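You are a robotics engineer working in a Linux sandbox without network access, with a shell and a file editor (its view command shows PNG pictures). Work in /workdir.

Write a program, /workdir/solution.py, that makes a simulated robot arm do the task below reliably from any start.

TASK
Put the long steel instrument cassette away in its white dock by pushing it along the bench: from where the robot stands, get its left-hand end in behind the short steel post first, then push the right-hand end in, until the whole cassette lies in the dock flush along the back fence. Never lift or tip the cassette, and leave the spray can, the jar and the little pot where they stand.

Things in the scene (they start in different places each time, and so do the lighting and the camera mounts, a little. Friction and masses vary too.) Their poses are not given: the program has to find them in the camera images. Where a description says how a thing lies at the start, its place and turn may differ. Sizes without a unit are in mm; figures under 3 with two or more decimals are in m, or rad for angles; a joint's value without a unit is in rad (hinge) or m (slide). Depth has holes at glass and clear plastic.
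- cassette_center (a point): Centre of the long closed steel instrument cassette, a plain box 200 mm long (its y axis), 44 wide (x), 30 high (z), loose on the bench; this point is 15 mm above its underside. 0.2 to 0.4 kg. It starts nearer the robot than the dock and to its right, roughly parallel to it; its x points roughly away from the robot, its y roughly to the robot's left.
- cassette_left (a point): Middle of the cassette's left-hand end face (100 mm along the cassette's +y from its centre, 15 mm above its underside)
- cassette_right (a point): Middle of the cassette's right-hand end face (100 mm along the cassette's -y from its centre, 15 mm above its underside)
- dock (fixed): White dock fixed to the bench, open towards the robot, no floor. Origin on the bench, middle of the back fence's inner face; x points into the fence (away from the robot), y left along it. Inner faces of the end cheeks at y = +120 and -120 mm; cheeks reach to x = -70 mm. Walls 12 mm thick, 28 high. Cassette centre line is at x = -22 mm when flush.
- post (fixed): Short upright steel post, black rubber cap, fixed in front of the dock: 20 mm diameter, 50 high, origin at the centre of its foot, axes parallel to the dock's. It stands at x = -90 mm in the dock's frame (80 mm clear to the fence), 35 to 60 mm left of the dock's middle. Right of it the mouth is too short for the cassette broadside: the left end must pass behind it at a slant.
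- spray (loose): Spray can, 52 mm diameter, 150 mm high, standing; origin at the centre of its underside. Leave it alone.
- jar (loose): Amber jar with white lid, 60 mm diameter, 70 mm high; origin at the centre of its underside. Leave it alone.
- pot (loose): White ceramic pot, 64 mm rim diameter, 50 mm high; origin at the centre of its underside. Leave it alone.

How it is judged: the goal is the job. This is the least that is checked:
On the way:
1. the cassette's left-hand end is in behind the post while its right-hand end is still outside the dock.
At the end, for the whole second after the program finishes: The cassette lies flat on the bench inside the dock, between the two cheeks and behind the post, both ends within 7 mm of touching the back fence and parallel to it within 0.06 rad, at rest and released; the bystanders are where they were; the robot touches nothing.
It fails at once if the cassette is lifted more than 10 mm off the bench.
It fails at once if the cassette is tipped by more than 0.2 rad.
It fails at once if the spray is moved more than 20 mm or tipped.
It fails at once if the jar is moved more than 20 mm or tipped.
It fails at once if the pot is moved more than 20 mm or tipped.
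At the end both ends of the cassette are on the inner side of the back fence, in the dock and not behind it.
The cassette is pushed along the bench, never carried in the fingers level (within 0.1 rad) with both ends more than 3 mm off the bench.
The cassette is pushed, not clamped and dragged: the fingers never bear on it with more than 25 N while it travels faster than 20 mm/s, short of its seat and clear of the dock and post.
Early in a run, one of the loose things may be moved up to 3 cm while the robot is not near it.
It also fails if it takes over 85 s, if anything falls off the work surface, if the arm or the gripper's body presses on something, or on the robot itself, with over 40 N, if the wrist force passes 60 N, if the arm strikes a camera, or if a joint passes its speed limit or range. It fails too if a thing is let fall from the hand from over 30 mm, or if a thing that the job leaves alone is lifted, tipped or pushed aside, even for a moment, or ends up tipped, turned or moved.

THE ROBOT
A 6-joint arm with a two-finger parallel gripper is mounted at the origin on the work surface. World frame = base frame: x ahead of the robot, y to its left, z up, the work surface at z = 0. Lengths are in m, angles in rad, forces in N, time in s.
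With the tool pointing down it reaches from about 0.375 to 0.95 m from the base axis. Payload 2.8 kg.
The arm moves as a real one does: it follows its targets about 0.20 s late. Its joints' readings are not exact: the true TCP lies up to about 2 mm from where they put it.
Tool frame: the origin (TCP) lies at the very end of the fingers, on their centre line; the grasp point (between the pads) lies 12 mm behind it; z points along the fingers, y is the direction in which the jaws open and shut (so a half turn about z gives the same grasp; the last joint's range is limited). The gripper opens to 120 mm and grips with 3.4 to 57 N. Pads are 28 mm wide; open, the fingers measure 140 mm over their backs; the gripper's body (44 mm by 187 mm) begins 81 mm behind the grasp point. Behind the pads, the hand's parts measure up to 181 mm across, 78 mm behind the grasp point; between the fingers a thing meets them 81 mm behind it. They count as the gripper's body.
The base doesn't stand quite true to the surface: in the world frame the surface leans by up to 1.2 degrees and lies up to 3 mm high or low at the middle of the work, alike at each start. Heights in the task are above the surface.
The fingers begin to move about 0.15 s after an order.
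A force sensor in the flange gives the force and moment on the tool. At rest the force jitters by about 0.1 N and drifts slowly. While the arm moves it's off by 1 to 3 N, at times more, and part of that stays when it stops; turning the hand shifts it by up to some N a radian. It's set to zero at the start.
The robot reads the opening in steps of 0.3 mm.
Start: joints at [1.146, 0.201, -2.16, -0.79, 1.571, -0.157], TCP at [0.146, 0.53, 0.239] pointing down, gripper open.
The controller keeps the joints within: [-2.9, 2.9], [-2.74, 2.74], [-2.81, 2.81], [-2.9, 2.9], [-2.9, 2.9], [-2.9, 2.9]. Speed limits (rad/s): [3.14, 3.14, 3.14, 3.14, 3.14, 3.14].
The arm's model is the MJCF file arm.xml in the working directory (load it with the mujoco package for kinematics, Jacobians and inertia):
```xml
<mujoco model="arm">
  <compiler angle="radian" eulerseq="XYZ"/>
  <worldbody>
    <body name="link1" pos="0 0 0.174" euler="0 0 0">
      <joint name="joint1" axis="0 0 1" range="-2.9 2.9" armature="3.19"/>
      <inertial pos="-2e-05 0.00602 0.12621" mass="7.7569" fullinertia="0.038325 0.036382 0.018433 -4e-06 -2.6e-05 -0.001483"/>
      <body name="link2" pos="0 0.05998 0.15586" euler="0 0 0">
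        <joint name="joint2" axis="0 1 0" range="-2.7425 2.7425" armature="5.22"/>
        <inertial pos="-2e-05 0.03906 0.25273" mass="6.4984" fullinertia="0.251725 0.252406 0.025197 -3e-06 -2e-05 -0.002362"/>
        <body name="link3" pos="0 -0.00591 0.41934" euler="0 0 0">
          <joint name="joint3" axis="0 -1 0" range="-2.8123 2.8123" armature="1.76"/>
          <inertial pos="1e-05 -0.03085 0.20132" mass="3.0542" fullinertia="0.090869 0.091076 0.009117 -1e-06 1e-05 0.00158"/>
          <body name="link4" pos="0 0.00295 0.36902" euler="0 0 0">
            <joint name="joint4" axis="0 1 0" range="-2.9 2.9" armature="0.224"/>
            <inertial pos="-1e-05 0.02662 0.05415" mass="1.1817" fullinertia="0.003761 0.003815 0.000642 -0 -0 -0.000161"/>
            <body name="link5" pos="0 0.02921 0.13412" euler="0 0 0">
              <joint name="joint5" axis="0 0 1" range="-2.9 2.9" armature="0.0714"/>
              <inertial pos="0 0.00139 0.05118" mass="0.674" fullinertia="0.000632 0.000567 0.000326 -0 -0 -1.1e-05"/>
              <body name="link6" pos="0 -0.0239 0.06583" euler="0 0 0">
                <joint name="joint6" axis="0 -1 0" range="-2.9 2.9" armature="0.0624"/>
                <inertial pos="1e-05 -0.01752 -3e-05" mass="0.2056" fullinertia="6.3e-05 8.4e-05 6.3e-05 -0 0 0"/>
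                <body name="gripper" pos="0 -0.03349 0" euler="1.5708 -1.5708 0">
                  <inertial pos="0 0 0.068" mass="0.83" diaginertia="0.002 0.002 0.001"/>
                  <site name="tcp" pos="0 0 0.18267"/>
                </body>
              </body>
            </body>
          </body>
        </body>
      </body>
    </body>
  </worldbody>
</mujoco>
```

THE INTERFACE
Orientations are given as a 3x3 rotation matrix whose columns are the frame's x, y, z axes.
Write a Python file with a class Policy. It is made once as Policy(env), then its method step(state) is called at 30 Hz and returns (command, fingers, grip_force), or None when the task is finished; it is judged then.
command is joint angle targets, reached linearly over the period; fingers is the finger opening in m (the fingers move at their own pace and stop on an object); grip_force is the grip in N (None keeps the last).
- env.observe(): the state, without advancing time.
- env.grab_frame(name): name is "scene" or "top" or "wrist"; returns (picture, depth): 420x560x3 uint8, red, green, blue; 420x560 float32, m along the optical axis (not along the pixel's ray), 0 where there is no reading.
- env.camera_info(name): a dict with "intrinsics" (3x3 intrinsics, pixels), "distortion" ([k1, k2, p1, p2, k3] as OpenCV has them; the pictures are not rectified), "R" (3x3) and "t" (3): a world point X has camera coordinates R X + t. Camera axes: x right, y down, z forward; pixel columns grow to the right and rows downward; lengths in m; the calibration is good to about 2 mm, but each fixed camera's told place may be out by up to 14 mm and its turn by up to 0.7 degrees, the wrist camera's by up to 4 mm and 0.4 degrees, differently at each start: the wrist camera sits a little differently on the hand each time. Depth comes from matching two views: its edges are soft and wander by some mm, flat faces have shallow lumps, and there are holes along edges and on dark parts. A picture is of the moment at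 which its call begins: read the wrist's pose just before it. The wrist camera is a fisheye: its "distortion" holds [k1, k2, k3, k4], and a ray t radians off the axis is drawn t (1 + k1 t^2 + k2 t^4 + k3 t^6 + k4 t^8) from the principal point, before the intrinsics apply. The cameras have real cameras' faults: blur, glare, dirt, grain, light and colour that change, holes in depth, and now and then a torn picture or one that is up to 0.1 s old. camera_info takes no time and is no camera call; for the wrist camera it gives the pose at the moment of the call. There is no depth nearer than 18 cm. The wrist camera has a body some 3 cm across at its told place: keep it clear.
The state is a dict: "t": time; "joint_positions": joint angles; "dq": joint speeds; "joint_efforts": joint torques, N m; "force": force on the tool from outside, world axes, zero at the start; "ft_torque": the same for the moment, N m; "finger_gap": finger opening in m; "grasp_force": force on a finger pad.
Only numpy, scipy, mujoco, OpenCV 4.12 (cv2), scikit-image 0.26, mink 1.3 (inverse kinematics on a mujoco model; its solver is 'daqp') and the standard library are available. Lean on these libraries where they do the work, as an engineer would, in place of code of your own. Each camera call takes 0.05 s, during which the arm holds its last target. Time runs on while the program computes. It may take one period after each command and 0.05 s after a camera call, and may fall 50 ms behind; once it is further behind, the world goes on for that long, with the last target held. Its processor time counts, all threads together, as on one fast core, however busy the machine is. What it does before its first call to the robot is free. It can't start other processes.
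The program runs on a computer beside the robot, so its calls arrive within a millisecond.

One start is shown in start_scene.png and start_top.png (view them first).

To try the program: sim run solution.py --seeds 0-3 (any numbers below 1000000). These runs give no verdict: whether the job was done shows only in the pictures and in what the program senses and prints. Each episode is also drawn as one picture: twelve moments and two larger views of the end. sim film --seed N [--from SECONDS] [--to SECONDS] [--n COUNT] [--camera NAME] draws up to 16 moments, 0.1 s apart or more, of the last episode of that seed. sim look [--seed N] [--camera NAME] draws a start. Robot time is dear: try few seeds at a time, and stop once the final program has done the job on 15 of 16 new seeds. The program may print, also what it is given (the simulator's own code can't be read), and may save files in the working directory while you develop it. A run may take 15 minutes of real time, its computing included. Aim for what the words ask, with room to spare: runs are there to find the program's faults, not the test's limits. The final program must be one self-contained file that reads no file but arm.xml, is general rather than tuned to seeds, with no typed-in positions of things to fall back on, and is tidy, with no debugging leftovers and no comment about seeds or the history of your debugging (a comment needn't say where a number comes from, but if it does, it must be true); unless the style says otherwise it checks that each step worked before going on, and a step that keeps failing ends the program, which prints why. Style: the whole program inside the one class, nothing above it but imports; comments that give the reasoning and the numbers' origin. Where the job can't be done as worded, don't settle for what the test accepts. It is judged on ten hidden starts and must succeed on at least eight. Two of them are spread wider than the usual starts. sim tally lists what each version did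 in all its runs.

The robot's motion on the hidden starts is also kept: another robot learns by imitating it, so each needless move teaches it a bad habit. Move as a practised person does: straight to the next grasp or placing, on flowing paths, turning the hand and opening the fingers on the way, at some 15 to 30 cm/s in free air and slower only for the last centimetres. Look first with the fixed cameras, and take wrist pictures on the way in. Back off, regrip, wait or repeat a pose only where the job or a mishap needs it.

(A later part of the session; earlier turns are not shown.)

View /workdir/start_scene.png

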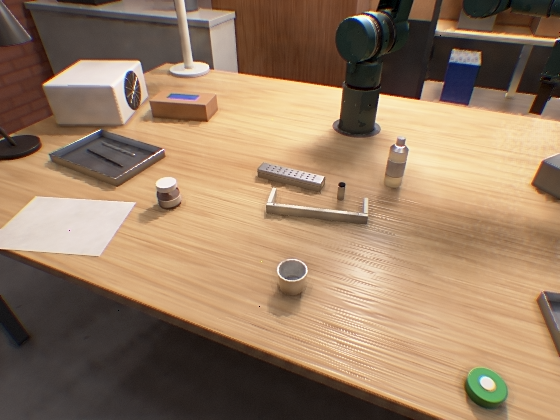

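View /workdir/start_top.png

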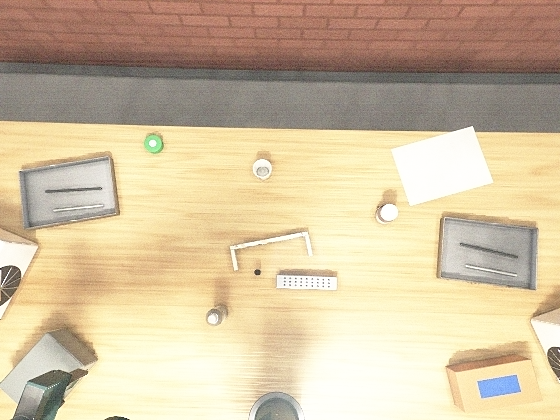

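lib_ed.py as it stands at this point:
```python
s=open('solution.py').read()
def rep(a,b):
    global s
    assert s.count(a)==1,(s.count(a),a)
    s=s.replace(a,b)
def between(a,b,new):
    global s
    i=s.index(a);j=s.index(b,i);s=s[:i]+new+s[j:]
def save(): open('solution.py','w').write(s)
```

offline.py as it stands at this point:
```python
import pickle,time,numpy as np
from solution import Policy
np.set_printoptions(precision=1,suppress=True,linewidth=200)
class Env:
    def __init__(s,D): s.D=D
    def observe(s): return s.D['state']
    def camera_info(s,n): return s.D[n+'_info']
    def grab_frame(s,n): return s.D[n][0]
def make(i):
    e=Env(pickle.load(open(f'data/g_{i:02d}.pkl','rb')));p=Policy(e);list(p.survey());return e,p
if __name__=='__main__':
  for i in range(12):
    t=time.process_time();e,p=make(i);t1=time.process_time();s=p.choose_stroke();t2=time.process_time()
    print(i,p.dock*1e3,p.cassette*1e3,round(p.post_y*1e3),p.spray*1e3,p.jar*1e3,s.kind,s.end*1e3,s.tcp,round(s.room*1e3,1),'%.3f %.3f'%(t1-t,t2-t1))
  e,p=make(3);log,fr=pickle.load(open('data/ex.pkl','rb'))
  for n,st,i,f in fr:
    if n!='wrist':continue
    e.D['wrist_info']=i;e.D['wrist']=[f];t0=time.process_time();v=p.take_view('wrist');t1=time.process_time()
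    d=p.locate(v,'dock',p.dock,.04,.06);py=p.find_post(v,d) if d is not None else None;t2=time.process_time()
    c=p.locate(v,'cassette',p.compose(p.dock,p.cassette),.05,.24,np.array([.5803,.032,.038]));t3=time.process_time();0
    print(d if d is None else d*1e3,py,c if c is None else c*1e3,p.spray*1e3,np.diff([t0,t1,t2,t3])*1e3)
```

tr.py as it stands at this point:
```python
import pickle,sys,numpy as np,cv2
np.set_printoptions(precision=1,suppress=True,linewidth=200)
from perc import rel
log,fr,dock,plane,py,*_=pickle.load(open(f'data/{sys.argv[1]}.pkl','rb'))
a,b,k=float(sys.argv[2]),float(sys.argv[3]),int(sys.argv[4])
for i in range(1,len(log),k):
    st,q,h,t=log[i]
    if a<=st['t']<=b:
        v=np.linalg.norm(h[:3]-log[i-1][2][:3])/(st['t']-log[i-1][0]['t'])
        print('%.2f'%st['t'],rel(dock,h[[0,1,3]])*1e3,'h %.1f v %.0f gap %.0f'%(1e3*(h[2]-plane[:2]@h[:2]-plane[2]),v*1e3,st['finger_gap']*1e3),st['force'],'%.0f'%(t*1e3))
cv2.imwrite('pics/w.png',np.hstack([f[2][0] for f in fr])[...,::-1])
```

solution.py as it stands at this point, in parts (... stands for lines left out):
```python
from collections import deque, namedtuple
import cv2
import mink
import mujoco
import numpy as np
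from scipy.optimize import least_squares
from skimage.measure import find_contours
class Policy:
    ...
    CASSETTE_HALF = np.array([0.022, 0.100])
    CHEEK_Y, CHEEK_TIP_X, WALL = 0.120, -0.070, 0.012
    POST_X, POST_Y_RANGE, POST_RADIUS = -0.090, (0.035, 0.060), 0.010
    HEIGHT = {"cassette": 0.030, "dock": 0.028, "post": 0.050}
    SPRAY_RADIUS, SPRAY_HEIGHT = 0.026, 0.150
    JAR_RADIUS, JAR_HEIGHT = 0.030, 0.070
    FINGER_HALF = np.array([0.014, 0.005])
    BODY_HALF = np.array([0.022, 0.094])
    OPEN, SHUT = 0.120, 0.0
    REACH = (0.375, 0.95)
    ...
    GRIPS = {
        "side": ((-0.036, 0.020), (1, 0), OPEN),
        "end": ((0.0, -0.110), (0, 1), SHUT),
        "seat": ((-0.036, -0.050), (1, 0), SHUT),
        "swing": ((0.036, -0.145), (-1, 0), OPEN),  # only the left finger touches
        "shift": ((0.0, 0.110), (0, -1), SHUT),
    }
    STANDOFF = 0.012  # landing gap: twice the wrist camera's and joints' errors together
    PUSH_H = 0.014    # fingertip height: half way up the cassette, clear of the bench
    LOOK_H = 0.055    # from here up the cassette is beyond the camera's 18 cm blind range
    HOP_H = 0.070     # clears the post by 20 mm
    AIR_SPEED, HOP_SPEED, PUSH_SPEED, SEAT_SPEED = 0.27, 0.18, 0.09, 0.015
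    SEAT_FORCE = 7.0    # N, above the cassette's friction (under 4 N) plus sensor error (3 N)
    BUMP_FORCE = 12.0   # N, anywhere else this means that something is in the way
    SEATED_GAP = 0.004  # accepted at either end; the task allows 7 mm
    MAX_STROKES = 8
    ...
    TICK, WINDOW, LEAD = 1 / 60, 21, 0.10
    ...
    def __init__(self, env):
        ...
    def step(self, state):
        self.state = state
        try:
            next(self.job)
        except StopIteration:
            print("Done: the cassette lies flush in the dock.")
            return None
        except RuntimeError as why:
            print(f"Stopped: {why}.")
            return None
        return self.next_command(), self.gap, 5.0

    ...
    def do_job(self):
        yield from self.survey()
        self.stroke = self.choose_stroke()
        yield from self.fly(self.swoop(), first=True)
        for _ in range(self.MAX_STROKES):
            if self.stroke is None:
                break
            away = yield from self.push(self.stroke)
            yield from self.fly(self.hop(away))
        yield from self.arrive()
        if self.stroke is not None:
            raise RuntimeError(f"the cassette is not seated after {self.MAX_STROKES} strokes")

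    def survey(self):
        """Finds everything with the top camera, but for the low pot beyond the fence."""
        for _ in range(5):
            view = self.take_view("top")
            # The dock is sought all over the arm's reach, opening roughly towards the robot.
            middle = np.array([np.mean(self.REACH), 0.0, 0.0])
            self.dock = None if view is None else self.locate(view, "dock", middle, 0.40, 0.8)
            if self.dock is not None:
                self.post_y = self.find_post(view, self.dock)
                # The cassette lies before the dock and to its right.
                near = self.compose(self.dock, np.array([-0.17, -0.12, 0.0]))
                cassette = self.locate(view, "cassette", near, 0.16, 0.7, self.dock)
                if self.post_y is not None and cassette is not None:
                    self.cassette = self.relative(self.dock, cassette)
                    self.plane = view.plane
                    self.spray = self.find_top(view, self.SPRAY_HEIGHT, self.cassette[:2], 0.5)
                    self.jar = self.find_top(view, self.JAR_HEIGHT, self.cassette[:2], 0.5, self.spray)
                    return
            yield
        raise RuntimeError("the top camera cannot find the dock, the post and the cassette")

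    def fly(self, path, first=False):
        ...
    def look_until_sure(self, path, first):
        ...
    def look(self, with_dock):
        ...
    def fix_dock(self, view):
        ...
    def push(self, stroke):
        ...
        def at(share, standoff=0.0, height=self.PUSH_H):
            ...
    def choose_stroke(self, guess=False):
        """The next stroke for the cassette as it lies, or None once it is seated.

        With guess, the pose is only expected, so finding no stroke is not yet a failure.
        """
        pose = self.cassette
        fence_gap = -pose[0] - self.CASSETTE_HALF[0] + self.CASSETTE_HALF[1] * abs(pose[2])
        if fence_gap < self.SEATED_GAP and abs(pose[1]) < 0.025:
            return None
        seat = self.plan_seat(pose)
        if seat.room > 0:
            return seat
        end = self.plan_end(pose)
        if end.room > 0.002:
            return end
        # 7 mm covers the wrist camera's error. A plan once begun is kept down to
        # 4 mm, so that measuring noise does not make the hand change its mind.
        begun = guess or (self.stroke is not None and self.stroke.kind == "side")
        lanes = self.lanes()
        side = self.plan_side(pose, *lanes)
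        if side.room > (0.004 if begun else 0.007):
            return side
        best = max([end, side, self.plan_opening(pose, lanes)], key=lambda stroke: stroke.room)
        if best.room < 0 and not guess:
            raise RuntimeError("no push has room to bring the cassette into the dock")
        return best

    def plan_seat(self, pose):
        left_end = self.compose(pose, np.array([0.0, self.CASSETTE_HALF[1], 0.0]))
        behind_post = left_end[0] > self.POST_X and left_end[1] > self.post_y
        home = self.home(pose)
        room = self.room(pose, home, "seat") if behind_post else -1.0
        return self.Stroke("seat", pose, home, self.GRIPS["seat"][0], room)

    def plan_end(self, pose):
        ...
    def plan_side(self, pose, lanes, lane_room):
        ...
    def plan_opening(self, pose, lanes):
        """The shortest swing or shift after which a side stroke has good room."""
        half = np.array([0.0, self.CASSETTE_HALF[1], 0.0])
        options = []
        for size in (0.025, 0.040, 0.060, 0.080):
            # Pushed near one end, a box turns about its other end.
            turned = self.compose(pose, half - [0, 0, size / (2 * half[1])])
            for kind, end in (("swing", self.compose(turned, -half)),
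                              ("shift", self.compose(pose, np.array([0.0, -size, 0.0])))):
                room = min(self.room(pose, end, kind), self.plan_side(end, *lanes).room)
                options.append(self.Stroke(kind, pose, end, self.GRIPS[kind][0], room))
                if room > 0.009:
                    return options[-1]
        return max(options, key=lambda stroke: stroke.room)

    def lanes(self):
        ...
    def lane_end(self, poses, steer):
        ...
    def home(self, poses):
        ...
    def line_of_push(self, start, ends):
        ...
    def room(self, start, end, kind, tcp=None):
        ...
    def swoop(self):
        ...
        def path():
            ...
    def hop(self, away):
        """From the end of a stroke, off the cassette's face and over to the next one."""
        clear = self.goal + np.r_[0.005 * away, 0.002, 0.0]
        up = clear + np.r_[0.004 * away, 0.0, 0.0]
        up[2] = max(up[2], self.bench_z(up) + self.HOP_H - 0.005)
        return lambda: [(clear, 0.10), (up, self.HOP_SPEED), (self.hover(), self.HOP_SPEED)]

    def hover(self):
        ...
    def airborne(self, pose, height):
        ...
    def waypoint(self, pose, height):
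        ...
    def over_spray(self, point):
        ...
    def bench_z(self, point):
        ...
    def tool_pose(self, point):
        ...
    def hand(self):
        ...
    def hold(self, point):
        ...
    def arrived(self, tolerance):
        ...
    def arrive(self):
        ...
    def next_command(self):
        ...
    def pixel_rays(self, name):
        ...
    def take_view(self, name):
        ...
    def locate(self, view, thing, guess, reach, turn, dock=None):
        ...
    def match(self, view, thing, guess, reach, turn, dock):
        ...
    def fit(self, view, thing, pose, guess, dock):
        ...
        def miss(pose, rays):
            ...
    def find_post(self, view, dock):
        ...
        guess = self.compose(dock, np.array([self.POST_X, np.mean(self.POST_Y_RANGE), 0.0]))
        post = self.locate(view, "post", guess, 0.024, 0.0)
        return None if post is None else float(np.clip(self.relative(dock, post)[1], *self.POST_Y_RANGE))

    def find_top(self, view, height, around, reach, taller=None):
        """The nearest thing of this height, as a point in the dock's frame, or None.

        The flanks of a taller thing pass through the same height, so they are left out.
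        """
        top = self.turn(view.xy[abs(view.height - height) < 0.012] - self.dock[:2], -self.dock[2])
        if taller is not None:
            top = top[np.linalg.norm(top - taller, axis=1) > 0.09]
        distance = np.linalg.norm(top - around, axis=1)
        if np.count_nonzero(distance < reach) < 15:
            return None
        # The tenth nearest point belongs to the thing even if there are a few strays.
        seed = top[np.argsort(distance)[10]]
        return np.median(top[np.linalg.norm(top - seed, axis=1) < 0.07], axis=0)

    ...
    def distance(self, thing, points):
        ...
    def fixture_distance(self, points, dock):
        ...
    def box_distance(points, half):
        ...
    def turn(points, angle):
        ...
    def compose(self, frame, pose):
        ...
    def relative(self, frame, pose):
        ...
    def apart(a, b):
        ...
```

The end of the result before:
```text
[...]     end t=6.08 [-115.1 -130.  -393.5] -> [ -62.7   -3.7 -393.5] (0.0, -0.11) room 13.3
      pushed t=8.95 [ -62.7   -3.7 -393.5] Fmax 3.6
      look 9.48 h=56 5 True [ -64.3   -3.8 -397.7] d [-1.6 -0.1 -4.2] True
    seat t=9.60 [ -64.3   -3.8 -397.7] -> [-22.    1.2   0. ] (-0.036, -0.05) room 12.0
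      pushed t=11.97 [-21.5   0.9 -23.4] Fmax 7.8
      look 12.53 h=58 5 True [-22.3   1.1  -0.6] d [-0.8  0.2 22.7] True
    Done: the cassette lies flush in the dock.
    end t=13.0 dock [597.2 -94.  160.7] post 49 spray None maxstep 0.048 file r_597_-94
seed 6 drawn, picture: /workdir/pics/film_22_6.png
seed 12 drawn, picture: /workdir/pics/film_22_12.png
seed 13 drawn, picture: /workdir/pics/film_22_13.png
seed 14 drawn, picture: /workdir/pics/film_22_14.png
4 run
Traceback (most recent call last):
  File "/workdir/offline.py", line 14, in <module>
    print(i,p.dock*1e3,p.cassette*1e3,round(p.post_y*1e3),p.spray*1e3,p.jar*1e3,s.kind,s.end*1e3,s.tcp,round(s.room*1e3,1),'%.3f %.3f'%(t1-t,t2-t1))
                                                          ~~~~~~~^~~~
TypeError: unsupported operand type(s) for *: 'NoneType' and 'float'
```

```bash
cd /workdir; python3 - <<'E'
from lib_ed import *
rep('''        The flanks of a taller thing pass through the same height, so they are left out.
        """
        top = self.turn(view.xy[abs(view.height - height) < 0.012] - self.dock[:2], -self.dock[2])
''','''        The flanks of a taller thing and of the robot's base pass through the same
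        height, so they are left out.
        """
        top = view.xy[abs(view.height - height) < 0.012]
        top = self.turn(top[np.linalg.norm(top, axis=1) > 0.25] - self.dock[:2], -self.dock[2])
''')
rep("self.cassette[:2], 0.5)\n","self.cassette[:2], 0.6)\n")
rep("self.cassette[:2], 0.5, self.spray","self.cassette[:2], 0.4, self.spray")
save()
E
cat > sweep.py <<'E'
from offline import *
from collections import Counter
for i in range(12):
    e,p=make(i);print(i,p.spray is not None and p.spray*1e3,p.jar is not None and p.jar*1e3,end=' | ')
print()
rng=np.random.default_rng(0)
for name,w,mv in(('usual',1,0),('usual+moved',1,.03),('wide',1.5,0),('wide+moved',1.5,.03)):
    C=Counter();rooms=[];bad=[]
    for k in range(250):
        A=np.array([-.165,-.12,-.04])+w*rng.uniform(-1,1,3)*[.016,.04,.22];a=rng.uniform(0,7);A[:2]+=mv*np.array([np.cos(a),np.sin(a)])
        p.post_y=rng.uniform(.035,.06);p.jar=None;p.spray=None;p.cassette=A.copy();p.stroke=None;seq=[];r=1
        if p.room(A,A,'end')<.002: continue
        try:
            for n in range(8):
                p.stroke=s=p.choose_stroke()
                if s is None:break
                seq.append(s.kind);r=min(r,s.room);p.cassette=s.end+rng.normal(0,1,3)*[.0015,.0015,.005]*(s.kind!='seat')
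        except RuntimeError: seq.append('FAIL')
        C[' '.join(seq)]+=1;rooms.append(r)
        if 'FAIL' in seq or r<.003 or len(seq)>5: bad.append((A*1e3,round(p.post_y*1e3),seq,round(r*1e3,1)))
    print(name,dict(C),np.percentile(rooms,[2,10,50])*1e3)
    for b in bad[:8]:print('   ',*b)
E
OPENBLAS_NUM_THREADS=1 python3 sweep.py
```

```text
0 [-238.5   71.7] [ 107.1 -358.7] | 1 [-160.9  142.6] False | 2 [-272.4  280.9] [  88.7 -230.4] | 3 [-176.2  241.9] [ 135.1 -351.1] | 4 [-280.6  323.2] [ 136.  -227.1] | 5 [-259.4  283.2] [ 129.7 -260.8] | 6 [-244.6  314.8] [  50.6 -325.7] | 7 [-316.2  195.1] [  95.8 -312.7] | 8 [-277.6  198.6] [ -13.6 -366.2] | 9 [-294.1  384.9] [ -50.2 -270.1] | 10 [-253.4  259.8] [ 127.1 -276.7] | 11 [-195.5  279.6] [ 151.1 -177.2] | 
usual {'side end seat': 184, 'swing swing side end seat': 1, 'swing side end seat': 65} [5.9 7.7 9.9]
usual+moved {'side end seat': 166, 'swing side end seat': 82, 'shift side end seat': 1, 'swing swing side end seat': 1} [6.6 7.8 9.7]
wide {'side end seat': 169, 'swing side end seat': 80, 'swing swing side end seat': 1} [ 6.4  8.  10.5]
wide+moved {'side end seat': 144, 'shift swing side end seat': 2, 'swing side end seat': 92, 'swing end seat': 1, 'FAIL': 3, 'shift side end seat': 4, 'swing swing side end seat': 2, 'end seat': 2} [5.4 7.3 9.7]
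    [-133.7  -50.8  162.8] 45 ['FAIL'] 1000.0
    [-116.1  -55.3   73.5] 59 ['FAIL'] 1000.0
    [-150.5  -62.1  244.5] 59 ['swing', 'side', 'end', 'seat'] 2.1
    [-122.2  -57.6   21.9] 41 ['shift', 'swing', 'side', 'end', 'seat'] 2.4
    [-135.2  -63.6  158.4] 41 ['FAIL'] 1000.0
    [-135.7 -156.5 -327.4] 59 ['end', 'seat'] 2.1
```

```bash
cd /workdir; python3 - <<'E'
from lib_ed import *
rep('''        return max(options, key=lambda stroke: stroke.room)

    def lanes''','''        best = max(options, key=lambda stroke: stroke.room)
        if best.room < 0.004 and pose[1] + half[1] > self.post_y - 0.025:
            # With the left end before the post it may take both: first away from the post.
            end = self.compose(pose, np.array([0.0, -0.040, 0.0]))
            return self.Stroke("shift", pose, end, self.GRIPS["shift"][0], self.room(pose, end, "shift"))
        return best

    def lanes''')
save()
E
OPENBLAS_NUM_THREADS=1 python3 sweep.py | tail -8
cat > stage.txt <<'E'
    def choose_stroke(s,guess=False):
        if getattr(s,'staged',False): return super().choose_stroke(guess)
        if guess: s.staged=True; return super().choose_stroke(guess)
        A=s.cassette
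        if s.dock[1]<0: return s.Stroke('swing',A,s.compose(A,np.array([-.06,0,0])),(0.036,0.0),.01)
        return s.Stroke('end',A,s.compose(A,np.array([0,.045,0])),(0.0,-.11),.01)
E
cat solution.py wrap.txt stage.txt > stage.py; sim run stage.py --seeds 11,12
```

```text
0 [-238.5   71.7] [ 107.1 -358.7] | 1 [-160.9  142.6] False | 2 [-272.4  280.9] [  88.7 -230.4] | 3 [-176.2  241.9] [ 135.1 -351.1] | 4 [-280.6  323.2] [ 136.  -227.1] | 5 [-259.4  283.2] [ 129.7 -260.8] | 6 [-244.6  314.8] [  50.6 -325.7] | 7 [-316.2  195.1] [  95.8 -312.7] | 8 [-277.6  198.6] [ -13.6 -366.2] | 9 [-294.1  384.9] [ -50.2 -270.1] | 10 [-253.4  259.8] [ 127.1 -276.7] | 11 [-195.5  279.6] [ 151.1 -177.2] | 
usual {'side end seat': 184, 'swing swing side end seat': 1, 'swing side end seat': 65} [5.9 7.7 9.9]
usual+moved {'side end seat': 166, 'swing side end seat': 82, 'shift side end seat': 1, 'swing swing side end seat': 1} [6.6 7.8 9.7]
wide {'side end seat': 169, 'swing side end seat': 80, 'swing swing side end seat': 1} [ 6.4  8.  10.5]
wide+moved {'side end seat': 143, 'shift swing side end seat': 6, 'swing side end seat': 89, 'swing end seat': 1, 'swing swing side end seat': 3, 'shift side end seat': 4, 'end seat': 2} [5.4 7.2 9.7]
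    [-122.2  -57.6   21.9] 41 ['shift', 'swing', 'side', 'end', 'seat'] 2.4
seed 11: ran (17.77 s, 0.1 s of it while the program computed)
  peaks (forces smoothed over 0.04 s; joint_speed as a share of its limit): {'wrist_N': 20.75, 'joint_speed': 0.41}
  printed:
      look 2.35 h=226 1 False [-150.6 -114.8   -0.8] d [ 2.8 -1.8 19.7] False
      look 2.60 h=220 2 True [-150.8 -114.    -1.3] d [-0.2  0.8 -0.5] True
      look 2.85 h=210 3 True [-151.2 -113.     1.4] d [-0.4  1.   2.6] True
      look 3.10 h=188 4 True [-151.5 -112.2   -2.5] d [-0.2  0.9 -3.9] True
      look 3.35 h=160 5 True [-151.2 -112.6  -11.4] d [ 0.2 -0.4 -8.9] True
      look 3.60 h=127 6 True [-151.3 -112.6   -6.8] d [-0.  -0.   4.6] True
    swing t=3.75 [-151.3 -112.6   -6.8] -> [-211.3 -112.2   -6.8] (0.036, 0.0) room 10.0
      pushed t=5.28 [-211.3 -112.2   -6.8] Fmax 2.8
      look 5.85 h=56 6 True [-213.9 -112.2  -10.3] d [-2.6 -0.  -3.6] True
    side t=5.97 [-213.9 -112.2  -10.3] -> [-116.2 -131.6 -392.7] (-0.036, 0.02) room 16.3
      pushed t=8.43 [-116.2 -131.6 -392.7] Fmax 3.5
      look 8.97 h=53 6 True [-117.  -130.2 -393.3] d [-0.9  1.4 -0.6] True
    end t=9.08 [-117.  -130.2 -393.3] -> [ -63.     0.  -393.3] (0.0, -0.11) room 14.6
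      pushed t=12.02 [ -63.     0.  -393.3] Fmax 3.0
      look 12.58 h=57 6 True [ -64.    -1.2 -399.7] d [-1.  -1.2 -6.4] True
    seat t=12.70 [ -64.    -1.2 -399.7] -> [-22.    3.8   0. ] (-0.036, -0.05) room 15.1
      pushed t=15.20 [-19.5   4.1 -16.9] Fmax 13.7
      look 15.73 h=54 6 True [-21.7   0.2   3.5] d [-2.2 -3.9 20.4] True
    Done: the cassette lies flush in the dock.
    end t=16.3 dock [ 595.2  -60.5 -206.4] post 58 spray [-198.2  279. ] maxstep 0.040 file r_595_-60
seed 12: ran (19.66 s, 0.12 s of it while the program computed)
  peaks (forces smoothed over 0.04 s; joint_speed as a share of its limit): {'wrist_N': 19.35, 'joint_speed': 0.23}
  printed:
      look 2.14 h=226 1 False [-152.1  -96.9   15.4] d [ -0.5  -0.8 -11.8] False
      look 2.39 h=223 2 True [-152.   -95.1   11. ] d [ 0.1  1.8 -4.4] True
      look 2.64 h=216 3 True [-151.7  -95.5   10.9] d [ 0.3 -0.4 -0.1] True
      look 2.89 h=205 4 True [-151.8  -95.6    9.1] d [-0.2 -0.1 -1.7] True
      look 3.14 h=182 5 True [-151.7  -96.2    5.4] d [ 0.1 -0.6 -3.7] True
      look 3.39 h=157 6 True [-151.8  -96.     7.8] d [-0.1  0.2  2.3] True
      look 3.64 h=129 6 True [-151.7  -97.3   15.4] d [ 0.1 -1.3  7.6] True
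    end t=3.79 [-151.7  -97.3   15.4] -> [-152.4  -52.3   15.4] (0.0, -0.11) room 10.0
      pushed t=5.46 [-152.4  -52.3   15.4] Fmax 3.3
      look 6.03 h=58 6 True [-152.6  -51.8    6.2] d [-0.2  0.5 -9.2] True
    shift t=6.14 [-152.6  -51.8    6.2] -> [-152.5  -76.8    6.2] (0.0, 0.11) room 9.6
      pushed t=8.47 [-152.5  -76.8    6.2] Fmax 4.4
      look 9.04 h=56 6 True [-156.   -77.9    4.8] d [-3.6 -1.1 -1.4] True
    side t=9.16 [-156.   -77.9    4.8] -> [ -92.7  -90.8 -366.5] (-0.036, 0.02) room 9.7
      pushed t=11.32 [ -92.7  -90.8 -366.5] Fmax 3.8
      look 11.86 h=55 6 True [ -88.5  -90.  -370.2] d [ 4.2  0.8 -3.7] True
    end t=11.97 [ -88.5  -90.  -370.2] -> [ -59.   -11.5 -350.2] (0.0, -0.11) room 5.2
      pushed t=14.28 [ -59.   -11.5 -350.2] Fmax 2.8
      look 14.84 h=58 6 True [ -59.   -10.9 -356.3] d [-0.   0.6 -6.1] True
    seat t=14.96 [ -59.   -10.9 -356.3] -> [-22.   -5.9   0. ] (-0.036, -0.05) room 8.4
      pushed t=17.02 [-23.   -5.6 -28.4] Fmax 8.1
      look 17.59 h=59 6 True [-21.   -7.1   2.6] d [ 2.  -1.5 31. ] True
    Done: the cassette lies flush in the dock.
    end t=18.2 dock [ 636.    46.7 -142.9] post 40 spray [-255.8  190.1] maxstep 0.045 file r_636_47
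seed 11 drawn, picture: /workdir/pics/film_24_11.png
seed 12 drawn, picture: /workdir/pics/film_24_12.png
2 run
```

```bash
cd /workdir; sim film --seed 11 --from 5.6 --to 8.4 --n 8 --camera scene; python3 tr.py r_595_-60 5.3 8.5 3;  python3 tr.py r_636_47 10.9 12.2 1
```

View /workdir/pics/film_24_12.png

```text
picture: /workdir/pics/part_0_11.png
5.38 [-175.2 -112.5   -7.2] h 13.7 v 11 gap 120 [-1.   1.3  1.4] 1
5.48 [-175.3 -112.5   -7.1] h 13.8 v 1 gap 120 [-1.2  1.5  0.9] 1
5.58 [-175.9 -112.4   -7.3] h 15.8 v 48 gap 120 [-1.6  1.5  0.1] 1
5.68 [-172.  -113.7   -7.5] h 28.2 v 166 gap 120 [-1.3  1.1 -1.3] 1
5.78 [-167.7 -115.1   -8.8] h 46.7 v 190 gap 120 [-1.5  0.4  0.6] 1
5.93 [-176.3 -112.1   -8.6] h 64.8 v 130 gap 120 [0.9 1.1 3.5] 23
6.03 [-192.3 -106.9   -7.9] h 65.3 v 168 gap 120 [-0.1 -0.1  1. ] 1
6.13 [-212.3 -102.5   -7.4] h 65.0 v 173 gap 120 [-0.9  2.1  1.3] 1
6.23 [-229.8 -100.1  -10.3] h 66.1 v 174 gap 120 [-0.4  0.6  0.4] 1
6.33 [-245.4  -96.9  -12.2] h 67.4 v 155 gap 120 [0.2 0.1 0.1] 1
6.43 [-256.7  -94.2  -13. ] h 63.8 v 104 gap 120 [-0.8  2.8  0.3] 1
6.53 [-262.2  -92.9  -12.8] h 50.9 v 182 gap 120 [-1.8  1.1  0.8] 1
6.63 [-264.9  -92.3  -12.7] h 34.8 v 156 gap 120 [-1.6  2.5  0.6] 1
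6.73 [-265.4  -92.1  -12.5] h 23.0 v 101 gap 120 [0.4 2.4 0.6] 1
6.83 [-263.6  -92.7  -13.1] h 16.1 v 59 gap 120 [-0.4  2.6  0.3] 2
6.93 [-258.7  -93.1  -14.5] h 13.9 v 60 gap 120 [0.3 1.7 0.9] 1
7.03 [-251.6  -93.1  -23.3] h 14.1 v 75 gap 120 [-0.5  2.3  1.3] 0
7.13 [-243.8  -92.7  -44.8] h 14.0 v 84 gap 120 [-2.2  2.   1.4] 1
7.23 [-235.   -92.6  -72.5] h 14.0 v 86 gap 120 [-1.6  1.9  0.3] 1
7.33 [-226.4  -92.9 -102.2] h 13.9 v 86 gap 120 [-1.6  1.5  0.5] 1
7.43 [-219.   -93.6 -133.6] h 13.0 v 72 gap 120 [-3.   1.8  1. ] 1
7.53 [-210.5  -95.6 -167.1] h 13.2 v 102 gap 120 [-2.6  2.4  0.4] 1
7.63 [-202.2  -96.9 -198.8] h 12.2 v 65 gap 120 [-3.4  2.6  2.7] 1
7.73 [-194.   -97.5 -229. ] h 11.8 v 85 gap 120 [-1.3  2.3  1.5] 1
7.83 [-185.6  -98.2 -258.9] h 11.7 v 85 gap 120 [-1.1  2.9  2.1] 1
7.93 [-177.2  -98.9 -288.7] h 11.6 v 84 gap 120 [-3.   2.3  1.7] 2
8.03 [-168.9  -99.6 -318.4] h 11.5 v 84 gap 120 [-2.7  2.2  1.7] 1
8.13 [-160.6 -100.3 -347.9] h 11.3 v 84 gap 120 [-1.2  1.5  0.4] 2
8.23 [-152.6 -101.  -375.1] h 11.3 v 75 gap 120 [-2.3  1.8  1.6] 1
8.33 [-146.3 -100.8 -390.4] h 11.9 v 55 gap 120 [-1.  2.  0.] 2
8.43 [-144.  -100.3 -393.9] h 12.7 v 13 gap 120 [-2.6  1.6  0.7] 4
10.93 [-146.   -59.2 -242. ] h 11.9 v 79 gap 120 [-0.9  1.8  1.5] 1
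10.96 [-143.3  -59.3 -255.5] h 11.9 v 79 gap 120 [-1.4  2.4  2.2] 1
10.99 [-140.7  -59.3 -268.9] h 11.8 v 79 gap 120 [0.1 2.3 2.3] 1
11.03 [-138.   -59.4 -282.3] h 11.8 v 79 gap 120 [-0.1  2.   1.4] 1
11.06 [-135.4  -59.4 -295.6] h 11.8 v 79 gap 120 [0.3 2.4 1.6] 1
11.09 [-132.8  -59.5 -308.7] h 11.7 v 79 gap 120 [-0.7  2.4  2.2] 1
11.12 [-130.2  -59.5 -321.3] h 11.7 v 78 gap 120 [-1.   0.8  1.6] 1
11.16 [-127.7  -59.6 -332.9] h 11.7 v 74 gap 120 [0.1 0.5 0.8] 1
11.19 [-125.6  -59.6 -343. ] h 11.8 v 65 gap 120 [0.5 1.2 0.3] 1
11.22 [-123.8  -59.6 -351.5] h 11.8 v 53 gap 120 [-0.1  1.1  0.6] 1
11.26 [-122.5  -59.7 -357.7] h 11.9 v 41 gap 120 [0.  1.4 0. ] 2
11.29 [-121.5  -59.7 -362. ] h 12.0 v 31 gap 120 [-0.6  2.2 -0.2] 1
11.32 [-120.8  -59.7 -364.5] h 12.3 v 21 gap 120 [-0.7  1.6  0.9] 3
11.36 [-120.5  -59.7 -365.9] h 12.5 v 12 gap 120 [-0.8  1.8  0.2] 1
11.39 [-120.3  -59.7 -366.6] h 12.7 v 6 gap 120 [-1.2  1.8  0.7] 2
11.43 [-120.3  -59.7 -367. ] h 12.8 v 5 gap 120 [-0.5  1.7  0.8] 1
11.46 [-120.2  -59.7 -367.3] h 13.0 v 6 gap 120 [-0.7  1.8  0.8] 1
11.49 [-120.1  -59.7 -367.6] h 13.3 v 8 gap 120 [-0.7  1.2  0.5] 1
11.53 [-119.9  -59.7 -367.9] h 13.7 v 16 gap 120 [-0.2  2.5  0.4] 1
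11.56 [-119.5  -59.7 -368.4] h 14.7 v 31 gap 120 [-0.7  2.5  0.4] 1
11.59 [-118.9  -59.7 -369.1] h 16.5 v 57 gap 120 [-0.1  2.4  0.7] 2
11.62 [-118.8  -59.9 -369.8] h 19.2 v 82 gap 120 [ 1.3  1.7 -0.5] 1
11.66 [-119.7  -59.8 -370.3] h 22.6 v 106 gap 120 [1.5 1.3 0.6] 1
11.69 [-121.   -59.3 -370. ] h 26.7 v 128 gap 120 [-0.1  2.8 -0.4] 1
11.72 [-122.   -58.9 -369.8] h 31.7 v 152 gap 120 [-1.4  3.2  0.5] 1
11.76 [-122.4  -58.7 -369.8] h 37.4 v 174 gap 120 [-1.2  2.6 -0.7] 1
11.79 [-122.4  -58.6 -369.7] h 43.7 v 186 gap 120 [-0.1  2.3 -0.1] 1
11.82 [-122.4  -58.7 -369.7] h 49.9 v 186 gap 120 [-0.3  1.2 -0.6] 1
11.86 [-122.4  -58.7 -369.8] h 55.6 v 172 gap 120 [0.5 1.6 0.3] 23
11.94 [-123.1  -62.3 -365.5] h 65.8 v 130 gap 120 [-0.   3.   2.1] 31
11.97 [-123.6  -65.7 -365.6] h 67.8 v 120 gap 120 [0.8 1.3 1.3] 4
12.01 [-124.4  -68.9 -363.2] h 68.9 v 105 gap 120 [1.3 3.1 1.4] 0
12.04 [-125.4  -74.3 -362.6] h 69.0 v 165 gap 120 [0.3 3.4 0.6] 1
12.07 [-126.4  -81.4 -364.3] h 68.5 v 214 gap 120 [0.8 0.8 1. ] 2
12.11 [-127.4  -87.9 -365.1] h 67.8 v 199 gap 120 [-0.4  1.5  0.6] 1
12.14 [-128.2  -94.1 -365.3] h 67.5 v 189 gap 119 [0.4 2.2 1.4] 1
12.18 [-128.9 -100.6 -365.8] h 67.2 v 196 gap 114 [-0.6  2.1  0.2] 1
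```

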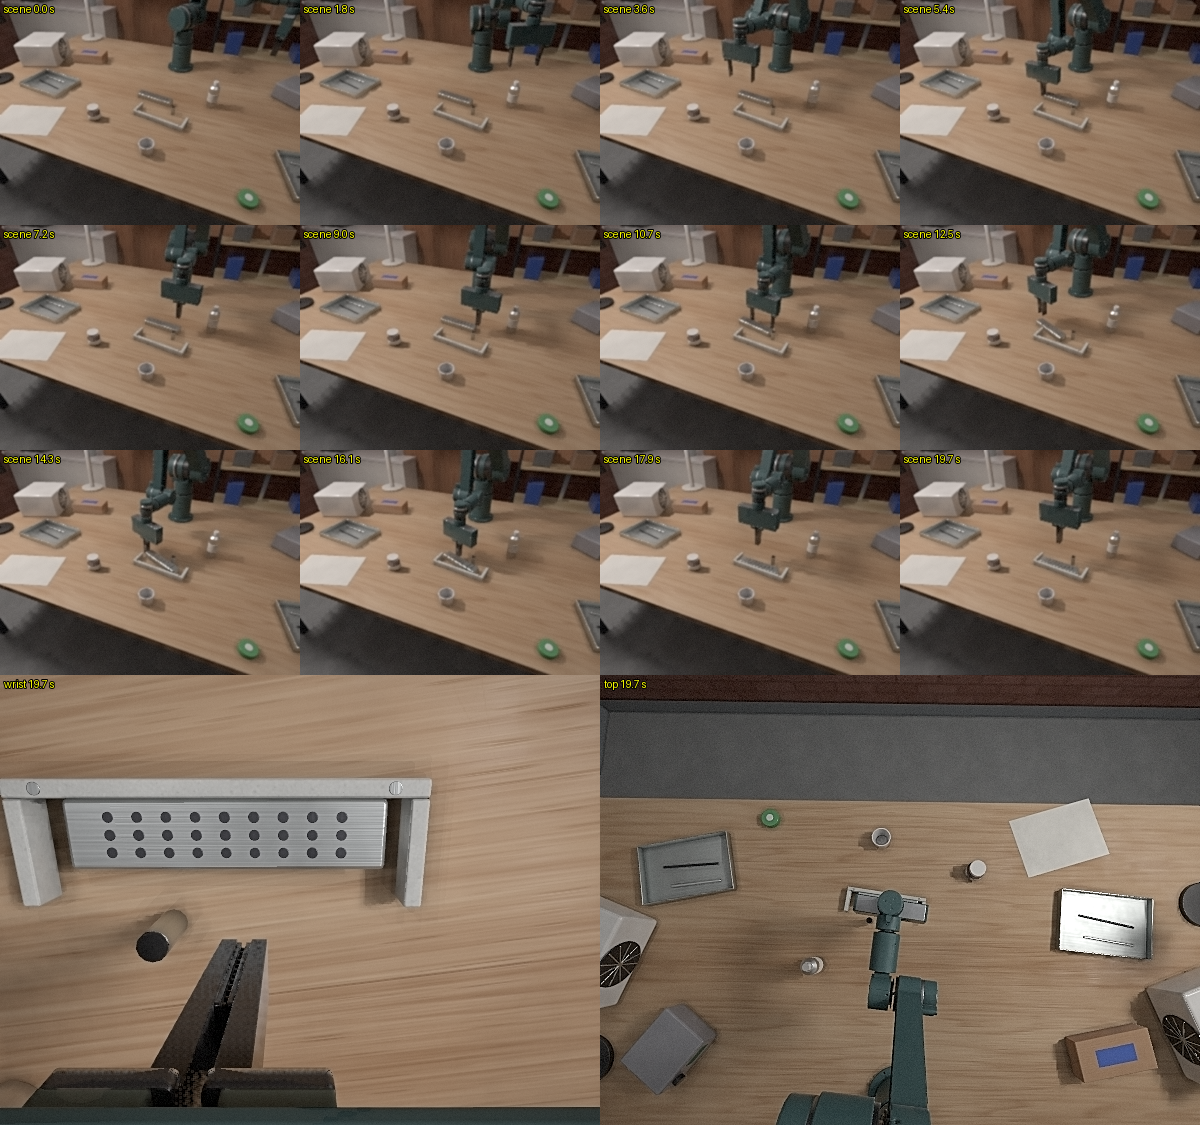

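View /workdir/pics/part_0_11.png

```bash
cd /workdir; python3 - <<'E'
from lib_ed import *
between("        clear = self.goal + np.r_[0.005","    def hover",'''        # The fingers leave the face before they rise, or they would drag its edge up.
        clear = self.goal + np.r_[0.008 * away, 0.0, 0.0]
        up = clear + np.r_[0.004 * away, 0.0, 0.0]
        up[2] = max(up[2], self.bench_z(up) + self.HOP_H - 0.005)
        return lambda: [(clear, 0.07), (up, self.HOP_SPEED), (self.hover(), self.HOP_SPEED)]

''')
rep('''            print("Done: the cassette lies flush in the dock.")
''','''            print(f"Done: both ends are within {max(self.fence_gap(), 0) * 1000:.1f} mm of the fence.")
''')
rep('''        fence_gap = -pose[0] - self.CASSETTE_HALF[0] + self.CASSETTE_HALF[1] * abs(pose[2])
        if fence_gap < self.SEATED_GAP and abs(pose[1]) < 0.025:
''','''        if self.fence_gap() < self.SEATED_GAP and abs(pose[1]) < 0.025:
''')
rep('''    def plan_seat(self''','''    def fence_gap(self):
        """The gap to the fence at the cassette's farther-out end."""
        x, _, yaw = self.cassette
        return -x - self.CASSETTE_HALF[0] + self.CASSETTE_HALF[1] * abs(yaw)

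    def plan_seat(self''')
rep('''            away = yield from self.push(self.stroke)
''','''            print(f"{self.stroke.kind} stroke, {self.stroke.room * 1000:.0f} mm to spare")
            away = yield from self.push(self.stroke)
''')
save()
import pickle,numpy as np
log=pickle.load(open('data/r_595_-60.pkl','rb'))[0]
Q=np.array([l[0]['joint_positions'] for l in log]);print(Q.min(0),Q.max(0),min(np.hypot(*l[2][:2]) for l in log))
E
sed -n 1,260p solution.py; awk 'length>105' solution.py
```

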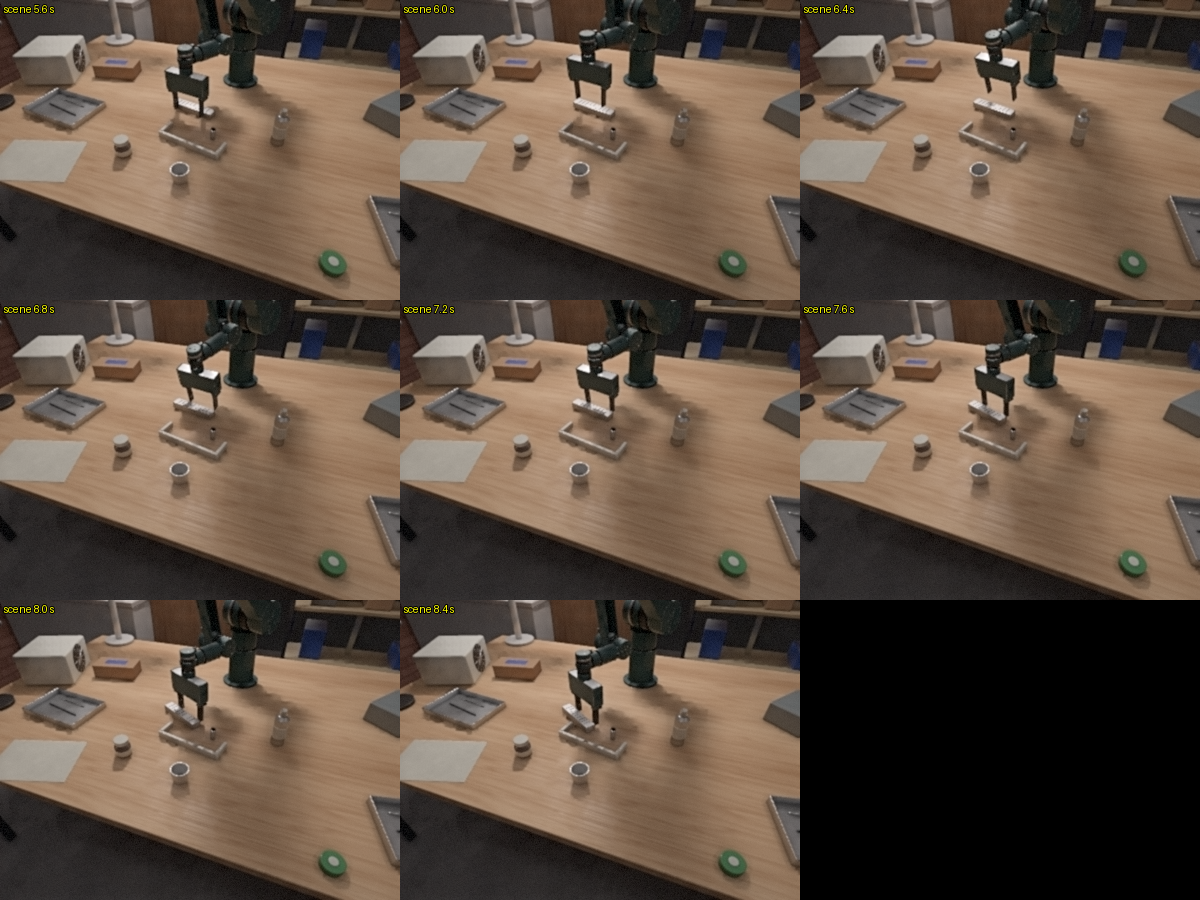

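```text
[-0.78444146  0.00329923 -2.69819261 -1.96092138  1.50597143 -0.31630602] [ 1.14556092  0.89345608 -2.16659101 -0.78540791  1.57238901  0.2876709 ] 0.3306765273799259
from collections import deque, namedtuple

import cv2
import mink
import mujoco
import numpy as np
from scipy.optimize import least_squares
from skimage.measure import find_contours


class Policy:
    """Pushes the cassette into its dock; the fingers never close on it.

    The usual job is three strokes:
      side  both open fingers push the near face until the cassette lies at a
            slant in the lane between the post and the right cheek;
      end   the shut fingers push the right end, so the left end runs in behind the post;
      seat  the shut fingers push the right end home until the fence is felt.
    A cassette that no side stroke can bring into the lane gets a short stroke first:
      swing  its right end is pushed back towards the robot, or
      shift  its left end is pushed to the right, away from the post.

    The top camera finds everything. Its mount is too uncertain to push by, so the
    wrist camera measures again on the way in, and on each hop between strokes, where
    it checks the last stroke. Only depth is used, as the light varies too much.

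    Poses are (x, y, yaw): the dock's in the world, all others in the dock's frame.
    """

    # Sizes from the task, in m.
    CASSETTE_HALF = np.array([0.022, 0.100])
    CHEEK_Y, CHEEK_TIP_X, WALL = 0.120, -0.070, 0.012
    POST_X, POST_Y_RANGE, POST_RADIUS = -0.090, (0.035, 0.060), 0.010
    HEIGHT = {"cassette": 0.030, "dock": 0.028, "post": 0.050}
    SPRAY_RADIUS, SPRAY_HEIGHT = 0.026, 0.150
    JAR_RADIUS, JAR_HEIGHT = 0.030, 0.070
    FINGER_HALF = np.array([0.014, 0.005])
    BODY_HALF = np.array([0.022, 0.094])
    OPEN, SHUT = 0.120, 0.0
    REACH = (0.375, 0.95)

    # Per stroke: the TCP in the cassette's frame at contact (half the cassette plus
    # half the finger), the direction of the push, and the finger opening. The hand's
    # yaw is always the cassette's, so a flat of the finger meets a flat of the box.
    GRIPS = {
        "side": ((-0.036, 0.020), (1, 0), OPEN),
        "end": ((0.0, -0.110), (0, 1), SHUT),
        "seat": ((-0.036, -0.050), (1, 0), SHUT),
        "swing": ((0.036, -0.145), (-1, 0), OPEN),  # only the left finger touches
        "shift": ((0.0, 0.110), (0, -1), SHUT),
    }
    STANDOFF = 0.012  # landing gap: twice the wrist camera's and joints' errors together
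    PUSH_H = 0.014    # fingertip height: half way up the cassette, clear of the bench
    LOOK_H = 0.055    # from here up the cassette is beyond the camera's 18 cm blind range
    HOP_H = 0.070     # clears the post by 20 mm
    AIR_SPEED, HOP_SPEED, PUSH_SPEED, SEAT_SPEED = 0.27, 0.18, 0.09, 0.015
    SEAT_FORCE = 7.0    # N, above the cassette's friction (under 4 N) plus sensor error (3 N)
    BUMP_FORCE = 12.0   # N, anywhere else this means that something is in the way
    SEATED_GAP = 0.004  # accepted at either end; the task allows 7 mm
    MAX_STROKES = 8

    # The goal point runs along straight legs at 60 Hz, and a 0.35 s window rounds
    # the corners. Commands lead by half the arm's 0.2 s lag.
    TICK, WINDOW, LEAD = 1 / 60, 21, 0.10

    Stroke = namedtuple("Stroke", "kind start end tcp room")
    View = namedtuple("View", "xy height plane eye eye_height outline")

    def __init__(self, env):
        cv2.setNumThreads(1)
        self.env = env
        model = mujoco.MjModel.from_xml_path("arm.xml")
        self.commanded = mink.Configuration(model)
        self.measured = mink.Configuration(model)
        self.tcp_task = mink.FrameTask("tcp", "site", position_cost=1.0, orientation_cost=0.5)
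        self.limits = [mink.ConfigurationLimit(model)]
        self.weights = np.hanning(self.WINDOW + 2)[1:-1]
        self.weights /= self.weights.sum()
        self.rays = {name: self.pixel_rays(name) for name in ("top", "wrist")}

        self.dock = self.cassette = self.post_y = self.plane = None
        self.spray = self.jar = None
        self.dock_fixes = []
        self.dock_sure = False
        self.stroke = None
        self.gap = self.OPEN
        self.route = []

        self.state = env.observe()
        self.commanded.update(self.state["joint_positions"])
        self.hold(self.hand())
        self.clock = None
        self.job = self.do_job()

    def step(self, state):
        self.state = state
        try:
            next(self.job)
        except StopIteration:
            print(f"Done: both ends are within {max(self.fence_gap(), 0) * 1000:.1f} mm of the fence.")
            return None
        except RuntimeError as why:
            print(f"Stopped: {why}.")
            return None
        return self.next_command(), self.gap, 5.0

    # ------------------------------------------------------------------ the job

    def do_job(self):
        yield from self.survey()
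        self.stroke = self.choose_stroke()
        yield from self.fly(self.swoop(), first=True)
        for _ in range(self.MAX_STROKES):
            if self.stroke is None:
                break
            print(f"{self.stroke.kind} stroke, {self.stroke.room * 1000:.0f} mm to spare")
            away = yield from self.push(self.stroke)
            yield from self.fly(self.hop(away))
        yield from self.arrive()
        if self.stroke is not None:
            raise RuntimeError(f"the cassette is not seated after {self.MAX_STROKES} strokes")

    def survey(self):
        """Finds everything with the top camera, but for the low pot beyond the fence."""
        for _ in range(5):
            view = self.take_view("top")
            # The dock is sought all over the arm's reach, opening roughly towards the robot.
            middle = np.array([np.mean(self.REACH), 0.0, 0.0])
            self.dock = None if view is None else self.locate(view, "dock", middle, 0.40, 0.8)
            if self.dock is not None:
                self.post_y = self.find_post(view, self.dock)
                # The cassette lies before the dock and to its right.
                near = self.compose(self.dock, np.array([-0.17, -0.12, 0.0]))
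                cassette = self.locate(view, "cassette", near, 0.16, 0.7, self.dock)
                if self.post_y is not None and cassette is not None:
                    self.cassette = self.relative(self.dock, cassette)
                    self.plane = view.plane
                    self.spray = self.find_top(view, self.SPRAY_HEIGHT, self.cassette[:2], 0.6)
                    self.jar = self.find_top(view, self.JAR_HEIGHT, self.cassette[:2], 0.4, self.spray)
                    return
            yield
        raise RuntimeError("the top camera cannot find the dock, the post and the cassette")

    def fly(self, path, first=False):
        """Follows path() to above the next stroke, looking and correcting on the way."""
        self.route = path()
        if (yield from self.look_until_sure(path, first)):
            return
        # A clear view from higher up, at rest, is the last resort.
        overlook = self.airborne(np.array([-0.12, -0.05, 0.0]), 0.20)
        self.route = [(overlook, self.HOP_SPEED)]
        yield from self.arrive()
        for _ in range(6):
            if (yield from self.look(with_dock=first)):
                self.stroke = self.choose_stroke()
                self.route = [(self.hover(), self.HOP_SPEED)]
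                return
        raise RuntimeError("the wrist camera cannot make out the dock and the cassette")

    def look_until_sure(self, path, first):
        """Takes wrist pictures in passing until the cassette's pose is confirmed."""
        next_look, late_looks = 0.0, 0
        while late_looks < 4:
            yield
            hand = self.hand()
            to_go = np.linalg.norm((hand - self.hover())[:3])
            high = hand[2] - self.bench_z(hand) > self.LOOK_H
            # From the height of the way in, the camera sees about 0.2 m ahead and to each side.
            ahead, aside, _ = self.relative(hand[[0, 1, 3]], self.dock)
            with_dock = first and ahead < 0.19 and abs(aside) < 0.20
            if not high or self.state["t"] < next_look or (first and not with_dock and to_go > 0.15):
                continue
            next_look = self.state["t"] + (0.23 if first else 0.15)
            late_looks += not self.route
            confirmed = yield from self.look(with_dock)
            if confirmed:
                self.stroke = self.choose_stroke()
            self.route = path()[-max(len(self.route), 1):]
            # Things may be moved while the hand is far off, so the last word is a near one.
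            if confirmed and (to_go < 0.11 or not first):
                return True
        return False

    def look(self, with_dock):
        """One wrist picture. True if it agrees with the last belief about the cassette.

        A stale or torn picture gives a wrong pose, so no picture is trusted alone.
        """
        view = self.take_view("wrist")
        yield
        if view is None:
            return False
        if with_dock or not self.dock_sure:
            self.fix_dock(view)
            yield
        if not self.dock_fixes:
            return False
        if self.spray is not None:
            spray = self.find_top(view, self.SPRAY_HEIGHT, self.spray, 0.07)
            self.spray = self.spray if spray is None else spray
        seen = self.locate(view, "cassette", self.compose(self.dock, self.cassette),
                           0.05, 0.24, self.dock)
        yield
        if seen is None:
            return False
        before, self.cassette = self.cassette, self.relative(self.dock, seen)
        return self.dock_sure and self.apart(before, self.cassette) < 0.006

    def fix_dock(self, view):
        """Takes dock, post and bench from the largest group of wrist pictures that agree."""
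        dock = self.locate(view, "dock", self.dock, 0.04, 0.06)
        post_y = None if dock is None else self.find_post(view, dock)
        if post_y is None:
            return
        self.dock_fixes.append(np.r_[dock, post_y, view.plane])
        group = max(([other for other in self.dock_fixes if self.apart(fix[:3], other[:3]) < 0.003]
                     for fix in reversed(self.dock_fixes)), key=len)
        fix = np.mean(group, axis=0)
        self.dock, self.post_y, self.plane = fix[:3], fix[3], fix[4:]
        self.dock_sure = len(group) > 1

    def push(self, stroke):
        """Lands beside the cassette and makes the stroke. Returns the way to back off."""
        _, direction, self.gap = self.GRIPS[stroke.kind]
        # The fingers cover 28 cm/s, so they finish their last 9 cm before the hand is down.
        while abs(self.state["finger_gap"] - self.gap) > 0.09:
            yield
        contact = np.r_[stroke.tcp, 0.0]
        back = -np.r_[direction, 0.0]

        def at(share, standoff=0.0, height=self.PUSH_H):
            pose = stroke.start + share * (stroke.end - stroke.start)
            return self.waypoint(self.compose(pose, contact + standoff * back), height)

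        self.route += [(at(0, self.STANDOFF, 0.035), self.HOP_SPEED),
                       (at(0, self.STANDOFF), 0.10), (at(0), 0.06)]
        if stroke.kind == "seat":
            # Slow from 6 mm short of the fence, and on beyond it until the fence is felt.
            short = 1 - 0.006 / max(np.linalg.norm(at(1)[:2] - at(0)[:2]), 0.006)
            self.route += [(at(short), self.PUSH_SPEED * 0.8), (at(1, -0.010), self.SEAT_SPEED)]
        else:
            self.route += [(at(share), self.PUSH_SPEED) for share in (0.25, 0.5, 0.75, 1)]

        away = self.turn(back[:2], at(1)[3])

        self.cassette = stroke.end
        # The sensor's zero wanders as the hand turns, so the zero is the last half second's
        # median, kept from the moment that the hand slows for the fence.
        recent = deque([self.state["force"]], maxlen=15)
        # The hop may be ordered 3 mm early: the smoothing finishes the stroke first.
        while not self.arrived(0.003):
            yield
            feeling = stroke.kind == "seat" and len(self.route) <= 1
            if not feeling:
                recent.append(self.state["force"])
            limit = self.SEAT_FORCE if feeling else self.BUMP_FORCE
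            if np.linalg.norm(self.state["force"] - np.median(recent, axis=0)) > limit:
                # Stop and ease off at once. If the hand got down, the cassette lies against it.
                hand = self.hand()
                self.hold(hand + np.r_[0.001 * away, 0.0, 0.0])
```

```bash
cd /workdir; sim run solution.py --seeds 100-105
```

```text
seed 100: ran (14.86 s, 0.14 s of it while the program computed)
  peaks (forces smoothed over 0.04 s; joint_speed as a share of its limit): {'wrist_N': 20.57, 'joint_speed': 0.24}
  printed:
    side stroke, 13 mm to spare
    end stroke, 13 mm to spare
    seat stroke, 14 mm to spare
    Done: both ends are within 0.0 mm of the fence.
seed 101: ran (15.97 s, 0.17 s of it while the program computed)
  peaks (forces smoothed over 0.04 s; joint_speed as a share of its limit): {'wrist_N': 24.31, 'joint_speed': 0.19}
  printed:
    side stroke, 8 mm to spare
    end stroke, 6 mm to spare
    seat stroke, 7 mm to spare
    Done: both ends are within 0.0 mm of the fence.
seed 102: ran (14.43 s, 0.17 s of it while the program computed)
  peaks (forces smoothed over 0.04 s; joint_speed as a share of its limit): {'wrist_N': 22.74, 'joint_speed': 0.24}
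  printed:
    side stroke, 12 mm to spare
    end stroke, 10 mm to spare
    seat stroke, 13 mm to spare
    Done: both ends are within 0.0 mm of the fence.
seed 103: ran (17.95 s, 0.18 s of it while the program computed)
  peaks (forces smoothed over 0.04 s; joint_speed as a share of its limit): {'wrist_N': 18.11, 'joint_speed': 0.19}
  printed:
    swing stroke, 10 mm to spare
    side stroke, 10 mm to spare
    end stroke, 8 mm to spare
    seat stroke, 7 mm to spare
    Done: both ends are within 0.0 mm of the fence.
seed 104: ran (14.08 s, 0.13 s of it while the program computed)
  peaks (forces smoothed over 0.04 s; joint_speed as a share of its limit): {'wrist_N': 18.09, 'joint_speed': 0.31}
  printed:
    side stroke, 11 mm to spare
    end stroke, 11 mm to spare
    seat stroke, 10 mm to spare
    Done: both ends are within 0.0 mm of the fence.
seed 105: ran (17.39 s, 0.07 s of it while the program computed)
  peaks (forces smoothed over 0.04 s; joint_speed as a share of its limit): {'wrist_N': 18.93, 'joint_speed': 0.23}
  printed:
    swing stroke, 10 mm to spare
    side stroke, 10 mm to spare
    end stroke, 8 mm to spare
    seat stroke, 7 mm to spare
    Done: both ends are within 0.9 mm of the fence.
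seed 100 drawn, picture: /workdir/pics/film_30_100.png
seed 101 drawn, picture: /workdir/pics/film_30_101.png
seed 102 drawn, picture: /workdir/pics/film_30_102.png
seed 103 drawn, picture: /workdir/pics/film_30_103.png
seed 104 drawn, picture: /workdir/pics/film_30_104.png
seed 105 drawn, picture: /workdir/pics/film_30_105.png
6 run
```

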